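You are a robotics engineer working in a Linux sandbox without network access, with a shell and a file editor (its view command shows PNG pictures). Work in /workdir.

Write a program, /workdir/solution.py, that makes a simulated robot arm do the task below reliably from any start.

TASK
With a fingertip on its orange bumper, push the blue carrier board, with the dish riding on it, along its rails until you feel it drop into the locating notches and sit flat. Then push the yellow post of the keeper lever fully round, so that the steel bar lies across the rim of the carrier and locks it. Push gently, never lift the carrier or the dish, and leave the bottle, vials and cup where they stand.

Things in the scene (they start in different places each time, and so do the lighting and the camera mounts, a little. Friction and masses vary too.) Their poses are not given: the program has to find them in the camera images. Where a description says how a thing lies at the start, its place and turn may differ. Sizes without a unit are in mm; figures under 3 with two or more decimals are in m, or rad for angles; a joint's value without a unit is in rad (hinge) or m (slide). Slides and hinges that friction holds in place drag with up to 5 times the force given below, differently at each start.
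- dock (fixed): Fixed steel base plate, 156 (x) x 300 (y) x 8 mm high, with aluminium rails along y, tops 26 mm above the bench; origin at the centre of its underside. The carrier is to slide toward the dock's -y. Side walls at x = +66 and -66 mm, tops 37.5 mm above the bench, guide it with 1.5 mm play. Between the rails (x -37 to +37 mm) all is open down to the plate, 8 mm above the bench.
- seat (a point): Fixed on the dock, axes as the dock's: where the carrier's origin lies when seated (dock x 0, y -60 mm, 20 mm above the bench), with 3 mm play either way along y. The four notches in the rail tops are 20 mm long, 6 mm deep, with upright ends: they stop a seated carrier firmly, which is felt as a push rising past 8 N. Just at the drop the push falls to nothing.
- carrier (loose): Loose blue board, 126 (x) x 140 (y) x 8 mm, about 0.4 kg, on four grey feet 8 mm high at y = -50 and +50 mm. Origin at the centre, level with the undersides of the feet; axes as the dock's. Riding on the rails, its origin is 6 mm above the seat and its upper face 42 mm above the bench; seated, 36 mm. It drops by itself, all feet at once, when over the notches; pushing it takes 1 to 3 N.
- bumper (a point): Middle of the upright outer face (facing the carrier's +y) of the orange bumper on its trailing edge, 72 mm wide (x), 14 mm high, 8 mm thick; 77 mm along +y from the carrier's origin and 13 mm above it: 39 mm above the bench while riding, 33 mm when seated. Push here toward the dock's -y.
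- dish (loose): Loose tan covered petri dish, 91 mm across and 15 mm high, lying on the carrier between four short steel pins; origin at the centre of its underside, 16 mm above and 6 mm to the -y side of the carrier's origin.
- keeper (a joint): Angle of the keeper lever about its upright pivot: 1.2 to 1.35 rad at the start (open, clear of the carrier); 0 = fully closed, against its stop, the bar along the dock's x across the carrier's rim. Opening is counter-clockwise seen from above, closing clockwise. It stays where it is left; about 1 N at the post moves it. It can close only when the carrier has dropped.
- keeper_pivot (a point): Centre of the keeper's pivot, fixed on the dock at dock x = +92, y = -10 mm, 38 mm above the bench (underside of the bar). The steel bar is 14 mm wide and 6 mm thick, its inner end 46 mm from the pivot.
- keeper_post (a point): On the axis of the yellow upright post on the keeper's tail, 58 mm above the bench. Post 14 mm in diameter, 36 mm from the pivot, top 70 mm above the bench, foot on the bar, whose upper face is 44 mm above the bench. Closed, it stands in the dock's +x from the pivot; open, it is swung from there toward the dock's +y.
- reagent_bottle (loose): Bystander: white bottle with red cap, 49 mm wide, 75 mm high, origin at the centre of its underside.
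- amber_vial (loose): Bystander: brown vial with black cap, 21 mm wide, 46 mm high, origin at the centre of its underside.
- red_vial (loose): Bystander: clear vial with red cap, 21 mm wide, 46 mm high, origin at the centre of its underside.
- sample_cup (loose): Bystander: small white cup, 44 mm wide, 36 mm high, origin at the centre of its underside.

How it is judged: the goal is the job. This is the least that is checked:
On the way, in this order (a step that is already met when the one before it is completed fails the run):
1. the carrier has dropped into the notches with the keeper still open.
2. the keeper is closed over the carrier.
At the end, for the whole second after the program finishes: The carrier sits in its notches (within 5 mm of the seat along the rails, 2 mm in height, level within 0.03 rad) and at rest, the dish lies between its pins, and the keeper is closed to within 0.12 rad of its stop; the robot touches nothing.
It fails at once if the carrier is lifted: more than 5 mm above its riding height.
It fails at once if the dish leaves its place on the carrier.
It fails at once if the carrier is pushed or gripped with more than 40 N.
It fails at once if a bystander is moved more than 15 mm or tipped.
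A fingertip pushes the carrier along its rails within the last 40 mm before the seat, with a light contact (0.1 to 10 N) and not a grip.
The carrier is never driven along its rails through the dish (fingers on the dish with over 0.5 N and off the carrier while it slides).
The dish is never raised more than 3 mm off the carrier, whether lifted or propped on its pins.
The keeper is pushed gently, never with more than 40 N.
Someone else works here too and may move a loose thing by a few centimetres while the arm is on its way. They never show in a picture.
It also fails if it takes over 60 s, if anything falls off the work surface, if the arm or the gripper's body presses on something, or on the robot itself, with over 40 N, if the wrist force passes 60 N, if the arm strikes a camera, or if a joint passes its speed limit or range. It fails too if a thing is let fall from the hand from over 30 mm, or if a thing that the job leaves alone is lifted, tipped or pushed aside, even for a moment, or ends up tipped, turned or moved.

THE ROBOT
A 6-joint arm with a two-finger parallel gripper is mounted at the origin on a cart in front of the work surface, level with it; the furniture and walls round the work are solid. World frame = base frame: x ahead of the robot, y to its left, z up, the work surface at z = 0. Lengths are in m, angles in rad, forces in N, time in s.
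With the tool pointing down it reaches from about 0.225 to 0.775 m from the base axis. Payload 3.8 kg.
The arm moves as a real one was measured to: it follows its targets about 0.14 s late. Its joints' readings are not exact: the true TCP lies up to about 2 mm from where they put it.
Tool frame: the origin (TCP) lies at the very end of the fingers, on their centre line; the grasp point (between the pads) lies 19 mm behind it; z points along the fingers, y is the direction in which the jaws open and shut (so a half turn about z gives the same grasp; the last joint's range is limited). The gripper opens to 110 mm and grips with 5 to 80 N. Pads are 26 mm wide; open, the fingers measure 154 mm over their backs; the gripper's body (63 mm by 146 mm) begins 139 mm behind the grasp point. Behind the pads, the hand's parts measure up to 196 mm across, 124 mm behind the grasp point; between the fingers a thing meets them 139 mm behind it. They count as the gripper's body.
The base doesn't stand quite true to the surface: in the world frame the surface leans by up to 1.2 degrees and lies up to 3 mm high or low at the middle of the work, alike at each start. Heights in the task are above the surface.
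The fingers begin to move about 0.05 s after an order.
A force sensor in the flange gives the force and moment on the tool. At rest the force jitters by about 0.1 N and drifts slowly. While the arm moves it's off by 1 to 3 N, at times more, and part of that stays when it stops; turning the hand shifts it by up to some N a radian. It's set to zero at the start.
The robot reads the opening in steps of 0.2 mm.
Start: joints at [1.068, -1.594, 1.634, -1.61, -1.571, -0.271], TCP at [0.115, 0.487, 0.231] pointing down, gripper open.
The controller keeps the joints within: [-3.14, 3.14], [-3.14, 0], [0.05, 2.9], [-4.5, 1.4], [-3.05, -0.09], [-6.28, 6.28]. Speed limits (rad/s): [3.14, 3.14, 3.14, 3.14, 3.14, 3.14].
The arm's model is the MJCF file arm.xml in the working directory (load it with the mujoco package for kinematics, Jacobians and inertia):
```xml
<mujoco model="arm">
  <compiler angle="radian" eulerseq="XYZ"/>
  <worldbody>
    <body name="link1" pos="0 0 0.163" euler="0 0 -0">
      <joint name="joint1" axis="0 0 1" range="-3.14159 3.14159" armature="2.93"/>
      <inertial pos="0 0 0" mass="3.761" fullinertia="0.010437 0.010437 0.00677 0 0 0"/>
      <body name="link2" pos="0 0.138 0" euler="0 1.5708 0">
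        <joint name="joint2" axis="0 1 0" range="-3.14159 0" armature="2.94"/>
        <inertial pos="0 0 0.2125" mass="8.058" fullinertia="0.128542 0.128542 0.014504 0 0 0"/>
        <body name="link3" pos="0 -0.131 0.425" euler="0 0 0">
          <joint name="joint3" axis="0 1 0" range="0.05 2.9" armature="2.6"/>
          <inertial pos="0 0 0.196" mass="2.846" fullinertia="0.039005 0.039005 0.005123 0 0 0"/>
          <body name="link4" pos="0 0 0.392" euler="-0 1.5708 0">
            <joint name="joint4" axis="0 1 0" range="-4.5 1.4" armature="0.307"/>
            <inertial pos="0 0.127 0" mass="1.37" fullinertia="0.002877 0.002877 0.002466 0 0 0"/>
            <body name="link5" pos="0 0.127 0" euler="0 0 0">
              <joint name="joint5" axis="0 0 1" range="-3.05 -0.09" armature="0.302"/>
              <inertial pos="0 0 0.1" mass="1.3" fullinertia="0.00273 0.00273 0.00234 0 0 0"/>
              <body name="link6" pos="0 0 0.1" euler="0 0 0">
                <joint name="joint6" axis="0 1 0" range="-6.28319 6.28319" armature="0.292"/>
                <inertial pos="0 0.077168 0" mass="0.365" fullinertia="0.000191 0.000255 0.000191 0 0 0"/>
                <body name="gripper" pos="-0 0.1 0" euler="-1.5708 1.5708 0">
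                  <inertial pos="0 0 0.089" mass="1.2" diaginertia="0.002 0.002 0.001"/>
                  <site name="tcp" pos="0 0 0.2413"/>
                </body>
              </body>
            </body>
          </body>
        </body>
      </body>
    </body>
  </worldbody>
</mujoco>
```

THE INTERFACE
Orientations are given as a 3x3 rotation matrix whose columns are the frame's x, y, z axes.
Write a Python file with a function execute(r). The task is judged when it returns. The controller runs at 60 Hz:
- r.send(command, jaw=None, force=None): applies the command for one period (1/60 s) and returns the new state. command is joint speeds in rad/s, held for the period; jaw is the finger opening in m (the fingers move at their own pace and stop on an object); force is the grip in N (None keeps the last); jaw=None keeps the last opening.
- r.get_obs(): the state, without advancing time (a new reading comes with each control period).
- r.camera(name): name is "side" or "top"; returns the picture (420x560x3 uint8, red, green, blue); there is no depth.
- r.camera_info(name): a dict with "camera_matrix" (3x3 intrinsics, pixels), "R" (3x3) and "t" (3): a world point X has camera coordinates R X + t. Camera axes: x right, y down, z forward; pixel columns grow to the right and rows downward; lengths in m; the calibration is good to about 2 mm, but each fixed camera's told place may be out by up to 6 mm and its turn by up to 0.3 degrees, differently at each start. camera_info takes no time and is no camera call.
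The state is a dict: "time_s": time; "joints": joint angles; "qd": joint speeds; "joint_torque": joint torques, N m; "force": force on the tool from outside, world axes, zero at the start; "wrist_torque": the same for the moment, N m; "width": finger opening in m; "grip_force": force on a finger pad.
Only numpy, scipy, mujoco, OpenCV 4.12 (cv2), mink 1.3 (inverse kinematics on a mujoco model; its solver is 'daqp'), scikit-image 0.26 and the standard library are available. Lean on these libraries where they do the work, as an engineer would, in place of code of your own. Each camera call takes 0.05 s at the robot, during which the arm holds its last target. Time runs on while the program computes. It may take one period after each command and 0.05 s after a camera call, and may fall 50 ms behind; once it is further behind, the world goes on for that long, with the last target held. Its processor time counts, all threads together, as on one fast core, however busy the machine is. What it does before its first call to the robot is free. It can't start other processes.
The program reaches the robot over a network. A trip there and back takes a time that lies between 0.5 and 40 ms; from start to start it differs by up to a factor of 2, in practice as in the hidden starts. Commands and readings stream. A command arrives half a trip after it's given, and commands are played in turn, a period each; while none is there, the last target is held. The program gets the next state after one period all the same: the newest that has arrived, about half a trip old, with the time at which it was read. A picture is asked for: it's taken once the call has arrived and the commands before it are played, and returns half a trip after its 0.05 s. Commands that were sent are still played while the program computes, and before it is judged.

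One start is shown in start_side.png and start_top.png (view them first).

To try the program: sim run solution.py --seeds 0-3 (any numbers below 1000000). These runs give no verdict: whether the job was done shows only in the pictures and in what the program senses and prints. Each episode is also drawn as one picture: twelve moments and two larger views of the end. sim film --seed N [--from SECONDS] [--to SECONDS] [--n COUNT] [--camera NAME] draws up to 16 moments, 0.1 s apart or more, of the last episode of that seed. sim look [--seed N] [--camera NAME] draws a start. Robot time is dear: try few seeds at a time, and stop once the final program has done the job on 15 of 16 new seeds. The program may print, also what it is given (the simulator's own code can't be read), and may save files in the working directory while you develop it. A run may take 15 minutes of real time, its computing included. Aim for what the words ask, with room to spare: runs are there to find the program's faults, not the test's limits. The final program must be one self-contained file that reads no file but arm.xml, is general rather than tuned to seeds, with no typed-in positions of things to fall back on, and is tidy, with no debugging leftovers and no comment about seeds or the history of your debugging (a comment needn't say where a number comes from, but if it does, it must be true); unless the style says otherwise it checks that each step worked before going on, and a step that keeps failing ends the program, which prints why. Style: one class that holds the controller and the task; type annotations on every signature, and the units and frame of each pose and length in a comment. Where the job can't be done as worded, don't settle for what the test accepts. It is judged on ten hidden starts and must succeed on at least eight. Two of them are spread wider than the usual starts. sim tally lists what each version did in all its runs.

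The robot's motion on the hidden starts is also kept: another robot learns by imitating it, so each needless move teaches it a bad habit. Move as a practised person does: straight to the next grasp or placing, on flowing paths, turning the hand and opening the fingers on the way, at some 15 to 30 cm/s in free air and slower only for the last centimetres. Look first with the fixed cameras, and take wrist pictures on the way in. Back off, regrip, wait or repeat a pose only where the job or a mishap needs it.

View /workdir/start_side.png

View /workdir/start_top.png

```bash
cd /workdir; ls -la; cat arm.xml | head -5; sim --help; sim run --help; sim look --help; sim film --help; nproc
```

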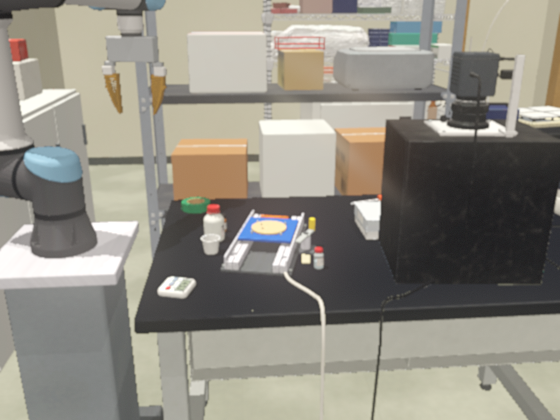

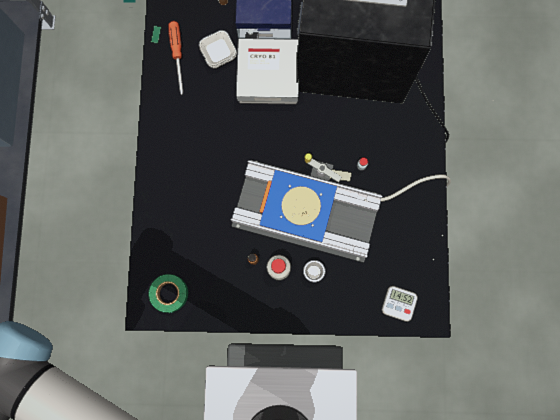

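```text
total 564
drwxr-xr-x  3 agent agent   4096 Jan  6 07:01 .
drwxr-xr-x 23 root  root    4096 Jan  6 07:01 ..
-rw-r--r--  1 agent agent   1907 Jan  1  1970 arm.xml
drwxr-xr-x  2 agent agent   4096 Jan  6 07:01 pics
-rw-r--r--  1 agent agent 262302 Jan  1  1970 start_side.png
-rw-r--r--  1 agent agent 291067 Jan  1  1970 start_top.png
<mujoco model="arm">
  <compiler angle="radian" eulerseq="XYZ"/>
  <worldbody>
    <body name="link1" pos="0 0 0.163" euler="0 0 -0">
      <joint name="joint1" axis="0 0 1" range="-3.14159 3.14159" armature="2.93"/>
usage: sim [-h] {run,look,film,tally} ...

positional arguments:
  {run,look,film,tally}

options:
  -h, --help            show this help message and exit
usage: sim run [-h] [--seeds SEEDS] [--film] program

positional arguments:
  program

options:
  -h, --help     show this help message and exit
  --seeds SEEDS
  --film
usage: sim look [-h] [--seed SEED] [--camera CAMERA]

options:
  -h, --help       show this help message and exit
  --seed SEED
  --camera CAMERA
usage: sim film [-h] [--seed SEED] [--from START] [--to STOP] [--n N]
                [--camera CAMERA]

options:
  -h, --help       show this help message and exit
  --seed SEED
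  --from START
  --to STOP
  --n N
  --camera CAMERA
4
```

```bash
cd /workdir; for s in 0 1 2 3 4 5; do sim look --seed $s; done; ls pics; sim tally
```

```text
picture: /workdir/pics/look_1.png
picture: /workdir/pics/look_2.png
picture: /workdir/pics/look_3.png
picture: /workdir/pics/look_4.png
picture: /workdir/pics/look_5.png
picture: /workdir/pics/look_6.png
look_1.png
look_2.png
look_3.png
look_4.png
look_5.png
look_6.png
no runs yet
```

View /workdir/pics/look_1.png

```bash
cd /workdir; python -c "
import cv2
for i in range(1,7): print(cv2.imread(f'pics/look_{i}.png').shape)"
```

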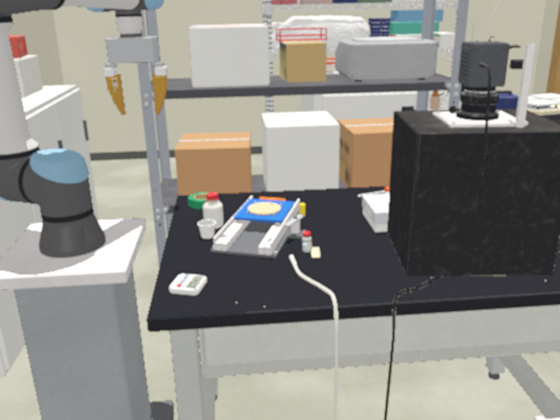

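```text
(420, 560, 3)
(420, 560, 3)
(420, 560, 3)
(420, 560, 3)
(420, 560, 3)
(420, 560, 3)
```

```bash
cd /workdir; mkdir -p data; cat > cap.py <<'E'
import numpy as np, pickle, glob
def execute(r):
    n=len(glob.glob('data/s*.pkl'))
    d={}
    for c in ('top','side'):
        d[c]=r.camera(c); d[c+'_info']=r.camera_info(c)
    d['top2']=r.camera('top')
    d['obs']=r.get_obs()
    pickle.dump(d,open(f'data/s{n}.pkl','wb'))
    if n<2: print(d['top_info'],d['side_info'],d['obs'])
E
sim run cap.py --seeds 0-7; ls data pics
```

```text
seed 0: ran (1.45 s)
  peaks (forces smoothed over 0.04 s; joint_speed as a share of its limit): {'wrist_N': 0.02, 'joint_speed': 0.0}
  printed:
    {'camera_matrix': array([[625.98098233,   0.        , 280.46910404],
           [  0.        , 625.98098233, 199.50305666],
           [  0.        ,   0.        ,   1.        ]]), 'R': array([[ 2.52535369e-03, -9.99930361e-01, -1.15280521e-02],
           [-9.85925309e-01, -5.62526903e-04, -1.67185434e-01],
           [ 1.67167306e-01,  1.17880007e-02, -9.85858070e-01]]), 't': array([0.00525557, 0.52105315, 1.29269398])} {'camera_matrix': array([[544.17317315,   0.        , 279.533334  ],
           [  0.        , 544.17317315, 209.64137226],
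           [  0.        ,   0.        ,   1.        ]]), 'R': array([[ 0.99493954, -0.09346549, -0.03687163],
           [-0.06610311, -0.33253841, -0.94077021],
           [ 0.07566831,  0.93844681, -0.33703397]]), 't': array([-0.49590464,  0.09100211,  1.31118403])} {'time_s': 0.15, 'joints': array([ 1.0677  , -1.594296,  1.6338  , -1.610304, -1.5708  , -0.271296]), 'qd': array([-0.00020791,  0.00132968, -0.0019416 , -0.00149148,  0.00261805,
            0.00162819]), 'joint_torque': array([ -0.36174186, -23.68304901, -24.55444449,  -2.77500727,
            -0.04363048,   0.04634954]), 'force': array([-0.01511919,  0.1109689 , -0.05191729]), 'wrist_torque': array([ 0.00254525,  0.0023828 , -0.00090257]), 'grip_force': 0.0, 'width': 0.110547}
seed 1: ran (1.45 s)
  peaks (forces smoothed over 0.04 s; joint_speed as a share of its limit): {'wrist_N': 0.02, 'joint_speed': 0.0}
  printed:
    {'camera_matrix': array([[625.98098233,   0.        , 280.46910404],
           [  0.        , 625.98098233, 199.50305666],
           [  0.        ,   0.        ,   1.        ]]), 'R': array([[-0.01912945, -0.99976844, -0.0098552 ],
           [-0.98954939,  0.0203411 , -0.14275242],
           [ 0.14291983,  0.00702143, -0.98970936]]), 't': array([-1.25221550e-03,  4.88337201e-01,  1.30064394e+00])} {'camera_matrix': array([[544.17317315,   0.        , 279.533334  ],
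           [  0.        , 544.17317315, 209.64137226],
           [  0.        ,   0.        ,   1.        ]]), 'R': array([[ 0.9966586 , -0.07757086, -0.02558137],
           [-0.05231239, -0.36567254, -0.9292723 ],
           [ 0.06273004,  0.92750545, -0.36850859]]), 't': array([-0.49942557,  0.06236036,  1.32177665])} {'time_s': 0.15, 'joints': array([ 1.0677  , -1.594296,  1.6338  , -1.610292, -1.5708  , -0.271296]), 'qd': array([-4.10143863e-04,  1.59484053e-03, -3.72336250e-04, -5.98810092e-06,
            1.78936732e-03, -1.29582252e-03]), 'joint_torque': array([-3.44148695e-01, -2.36725556e+01, -2.45647455e+01, -2.78351803e+00,
           -2.28212800e-02, -3.99058331e-02]), 'force': array([0.08696651, 0.00465359, 0.02619037]), 'wrist_torque': array([ 0.00134862, -0.00056319,  0.00285436]), 'grip_force': 0.0, 'width': 0.110547}
seed 2: ran (1.45 s)
  peaks (forces smoothed over 0.04 s; joint_speed as a share of its limit): {'wrist_N': 0.02, 'joint_speed': 0.0}
  printed:
    {'camera_matrix': array([[625.98098233,   0.        , 280.46910404],
           [  0.        , 625.98098233, 199.50305666],
           [  0.        ,   0.        ,   1.        ]]), 'R': array([[-0.0292313 , -0.99934398, -0.02138097],
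           [-0.98626053,  0.03231472, -0.16200594],
           [ 0.16259058,  0.01635156, -0.98655812]]), 't': array([0.00971076, 0.50553825, 1.32156802])} {'camera_matrix': array([[544.17317315,   0.        , 279.533334  ],
           [  0.        , 544.17317315, 209.64137226],
           [  0.        ,   0.        ,   1.        ]]), 'R': array([[ 0.99590724, -0.08494091, -0.0308838 ],
           [-0.05748324, -0.33159064, -0.9416705 ],
           [ 0.06974557,  0.93959177, -0.3351162 ]]), 't': array([-0.51100964,  0.10732411,  1.31871983])} {'time_s': 0.15, 'joints': array([ 1.0677  , -1.594296,  1.6338  , -1.610292, -1.5708  , -0.271296]), 'qd': array([-0.00198075, -0.00083451, -0.003546  , -0.00247324,  0.0002747 ,
           -0.0011635 ]), 'joint_torque': array([-3.79621434e-01, -2.36828019e+01, -2.45502327e+01, -2.78072251e+00,
           -7.66788462e-02, -1.32600692e-02]), 'force': array([-0.07555169,  0.04039179,  0.05779945]), 'wrist_torque': array([-0.00259318,  0.00075316, -0.00072017]), 'grip_force': 0.0, 'width': 0.110547}
seed 3: ran (1.45 s)
  peaks (forces smoothed over 0.04 s; joint_speed as a share of its limit): {'wrist_N': 0.02, 'joint_speed': 0.0}
  printed:
    {'camera_matrix': array([[625.98098233,   0.        , 280.46910404],
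           [  0.        , 625.98098233, 199.50305666],
           [  0.        ,   0.        ,   1.        ]]), 'R': array([[-0.01250902, -0.99975145, -0.01845457],
           [-0.98860695,  0.01513397, -0.14975735],
           [ 0.14999942,  0.016371  , -0.98855054]]), 't': array([6.32070128e-04, 5.02959288e-01, 1.32039266e+00])} {'camera_matrix': array([[544.17317315,   0.        , 279.533334  ],
           [  0.        , 544.17317315, 209.64137226],
           [  0.        ,   0.        ,   1.        ]]), 'R': array([[ 0.99621763, -0.08609001,  0.0117875 ],
           [-0.01949602, -0.35364912, -0.93517496],
           [ 0.08467786,  0.93140797, -0.3539899 ]]), 't': array([-0.512238  ,  0.05620249,  1.31528479])} {'time_s': 0.15, 'joints': array([ 1.0677  , -1.594296,  1.6338  , -1.610304, -1.5708  , -0.271296]), 'qd': array([ 0.0021381 , -0.00237494,  0.00076305, -0.00216817, -0.00118599,
            0.00011462]), 'joint_torque': array([-3.36364245e-01, -2.36574567e+01, -2.45345959e+01, -2.81221151e+00,
           -2.82957107e-02,  8.25976751e-03]), 'force': array([ 0.03768999, -0.03741962, -0.1004051 ]), 'wrist_torque': array([-0.00143383, -0.00190329, -0.00238418]), 'grip_force': 0.0, 'width': 0.110547}
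seed 4: ran (1.45 s)
  peaks (forces smoothed over 0.04 s; joint_speed as a share of its limit): {'wrist_N': 0.02, 'joint_speed': 0.0}
  printed:
    {'camera_matrix': array([[625.98098233,   0.        , 280.46910404],
           [  0.        , 625.98098233, 199.50305666],
           [  0.        ,   0.        ,   1.        ]]), 'R': array([[-0.03256458, -0.99941838, -0.01012152],
           [-0.98509833,  0.03380584, -0.16863705],
           [ 0.16888113,  0.0044791 , -0.98562625]]), 't': array([0.00140072, 0.52399752, 1.28357136])} {'camera_matrix': array([[544.17317315,   0.        , 279.533334  ],
           [  0.        , 544.17317315, 209.64137226],
           [  0.        ,   0.        ,   1.        ]]), 'R': array([[ 0.99632884, -0.08542411,  0.0056183 ],
           [-0.0245655 , -0.34814905, -0.93711727],
           [ 0.08200841,  0.93353895, -0.34896942]]), 't': array([-0.51460985,  0.07755499,  1.31078796])} {'time_s': 0.15, 'joints': array([ 1.0677  , -1.594308,  1.6338  , -1.610304, -1.5708  , -0.271296]), 'qd': array([ 0.00340522, -0.00013869, -0.00121275,  0.00201763, -0.00152425,
           -0.00392737]), 'joint_torque': array([ -0.3648612 , -23.68599803, -24.53002084,  -2.77170167,
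            -0.06754484,   0.03502472]), 'force': array([ 0.10893984, -0.02826101,  0.16146532]), 'wrist_torque': array([0.00100315, 0.00549484, 0.0013839 ]), 'grip_force': 0.0, 'width': 0.110547}
seed 5: ran (1.45 s)
  peaks (forces smoothed over 0.04 s; joint_speed as a share of its limit): {'wrist_N': 0.02, 'joint_speed': 0.0}
  printed:
    {'camera_matrix': array([[625.98098233,   0.        , 280.46910404],
           [  0.        , 625.98098233, 199.50305666],
           [  0.        ,   0.        ,   1.        ]]), 'R': array([[-0.01970647, -0.99972193, -0.01295039],
           [-0.98449403,  0.02166127, -0.17407553],
           [ 0.17430764,  0.00931917, -0.98464714]]), 't': array([1.03741038e-03, 5.11435564e-01, 1.31501430e+00])} {'camera_matrix': array([[544.17317315,   0.        , 279.533334  ],
           [  0.        , 544.17317315, 209.64137226],
           [  0.        ,   0.        ,   1.        ]]), 'R': array([[ 0.99726817, -0.06567774, -0.03380294],
           [-0.0539635 , -0.33530904, -0.94056142],
           [ 0.05043952,  0.93981609, -0.33793723]]), 't': array([-0.49240341,  0.09044022,  1.32991425])} {'time_s': 0.15, 'joints': array([ 1.0677  , -1.594296,  1.6338  , -1.610304, -1.5708  , -0.271296]), 'qd': array([-0.0024242 , -0.00462737, -0.00072551, -0.00369674, -0.00506968,
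            0.00044342]), 'joint_torque': array([-3.60230411e-01, -2.37183115e+01, -2.45378188e+01, -2.80269786e+00,
           -3.93535281e-02,  1.26991604e-02]), 'force': array([-0.16080674, -0.15726903,  0.11616785]), 'wrist_torque': array([ 0.00163819,  0.00014699, -0.00150798]), 'grip_force': 0.0, 'width': 0.110547}
seed 6: ran (1.45 s)
  peaks (forces smoothed over 0.04 s; joint_speed as a share of its limit): {'wrist_N': 0.02, 'joint_speed': 0.0}
  printed:
    {'camera_matrix': array([[625.98098233,   0.        , 280.46910404],
           [  0.        , 625.98098233, 199.50305666],
           [  0.        ,   0.        ,   1.        ]]), 'R': array([[ 0.0234922 , -0.99961169, -0.01498627],
           [-0.98701749, -0.02080859, -0.15925916],
           [ 0.15888547,  0.01853306, -0.98712306]]), 't': array([-0.02689382,  0.49806049,  1.32250869])} {'camera_matrix': array([[544.17317315,   0.        , 279.533334  ],
           [  0.        , 544.17317315, 209.64137226],
           [  0.        ,   0.        ,   1.        ]]), 'R': array([[ 0.99632622, -0.08516416, -0.00900716],
           [-0.03828125, -0.34881116, -0.93641087],
           [ 0.07660685,  0.93331551, -0.3507899 ]]), 't': array([-0.50372046,  0.07817532,  1.32466307])} {'time_s': 0.15, 'joints': array([ 1.0677  , -1.594308,  1.6338  , -1.610304, -1.5708  , -0.271308]), 'qd': array([ 6.50648723e-04, -9.87194900e-04, -3.54538425e-03,  1.15791543e-03,
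            1.33413699e-05, -1.75390740e-03]), 'joint_torque': array([ -0.35753611, -23.66188111, -24.50820284,  -2.78485488,
            -0.06668726,  -0.03520482]), 'force': array([ 0.1130814 ,  0.03852196, -0.12576095]), 'wrist_torque': array([-0.00420507, -0.00459449,  0.00283004]), 'grip_force': 0.0, 'width': 0.110547}
seed 7: ran (1.45 s)
  peaks (forces smoothed over 0.04 s; joint_speed as a share of its limit): {'wrist_N': 0.02, 'joint_speed': 0.0}
  printed:
    {'camera_matrix': array([[625.98098233,   0.        , 280.46910404],
           [  0.        , 625.98098233, 199.50305666],
           [  0.        ,   0.        ,   1.        ]]), 'R': array([[-0.01531994, -0.99981914,  0.01126898],
           [-0.9884714 ,  0.01344629, -0.15080947],
           [ 0.15063067, -0.01344945, -0.98849862]]), 't': array([-0.02202666,  0.49947025,  1.29308416])} {'camera_matrix': array([[544.17317315,   0.        , 279.533334  ],
           [  0.        , 544.17317315, 209.64137226],
           [  0.        ,   0.        ,   1.        ]]), 'R': array([[ 0.99718622, -0.07478077,  0.00524178],
           [-0.01944379, -0.32554198, -0.94532765],
           [ 0.07239874,  0.94256578, -0.32608   ]]), 't': array([-0.49805408,  0.07154102,  1.3278054 ])} {'time_s': 0.15, 'joints': array([ 1.0677  , -1.594296,  1.6338  , -1.610292, -1.5708  , -0.271296]), 'qd': array([ 0.00023962,  0.00048273, -0.00029918, -0.0018504 , -0.00289496,
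            0.00138306]), 'joint_torque': array([-3.86654987e-01, -2.36737090e+01, -2.45840997e+01, -2.80182874e+00,
           -7.30283947e-02, -1.60430437e-02]), 'force': array([-0.06502326, -0.04568555, -0.18569392]), 'wrist_torque': array([ 0.00044569, -0.00408524,  0.0064159 ]), 'grip_force': 0.0, 'width': 0.110547}
8 run
data:
s0.pkl
s1.pkl

pics:
look_1.png
look_2.png
look_3.png
look_4.png
look_5.png
look_6.png
```

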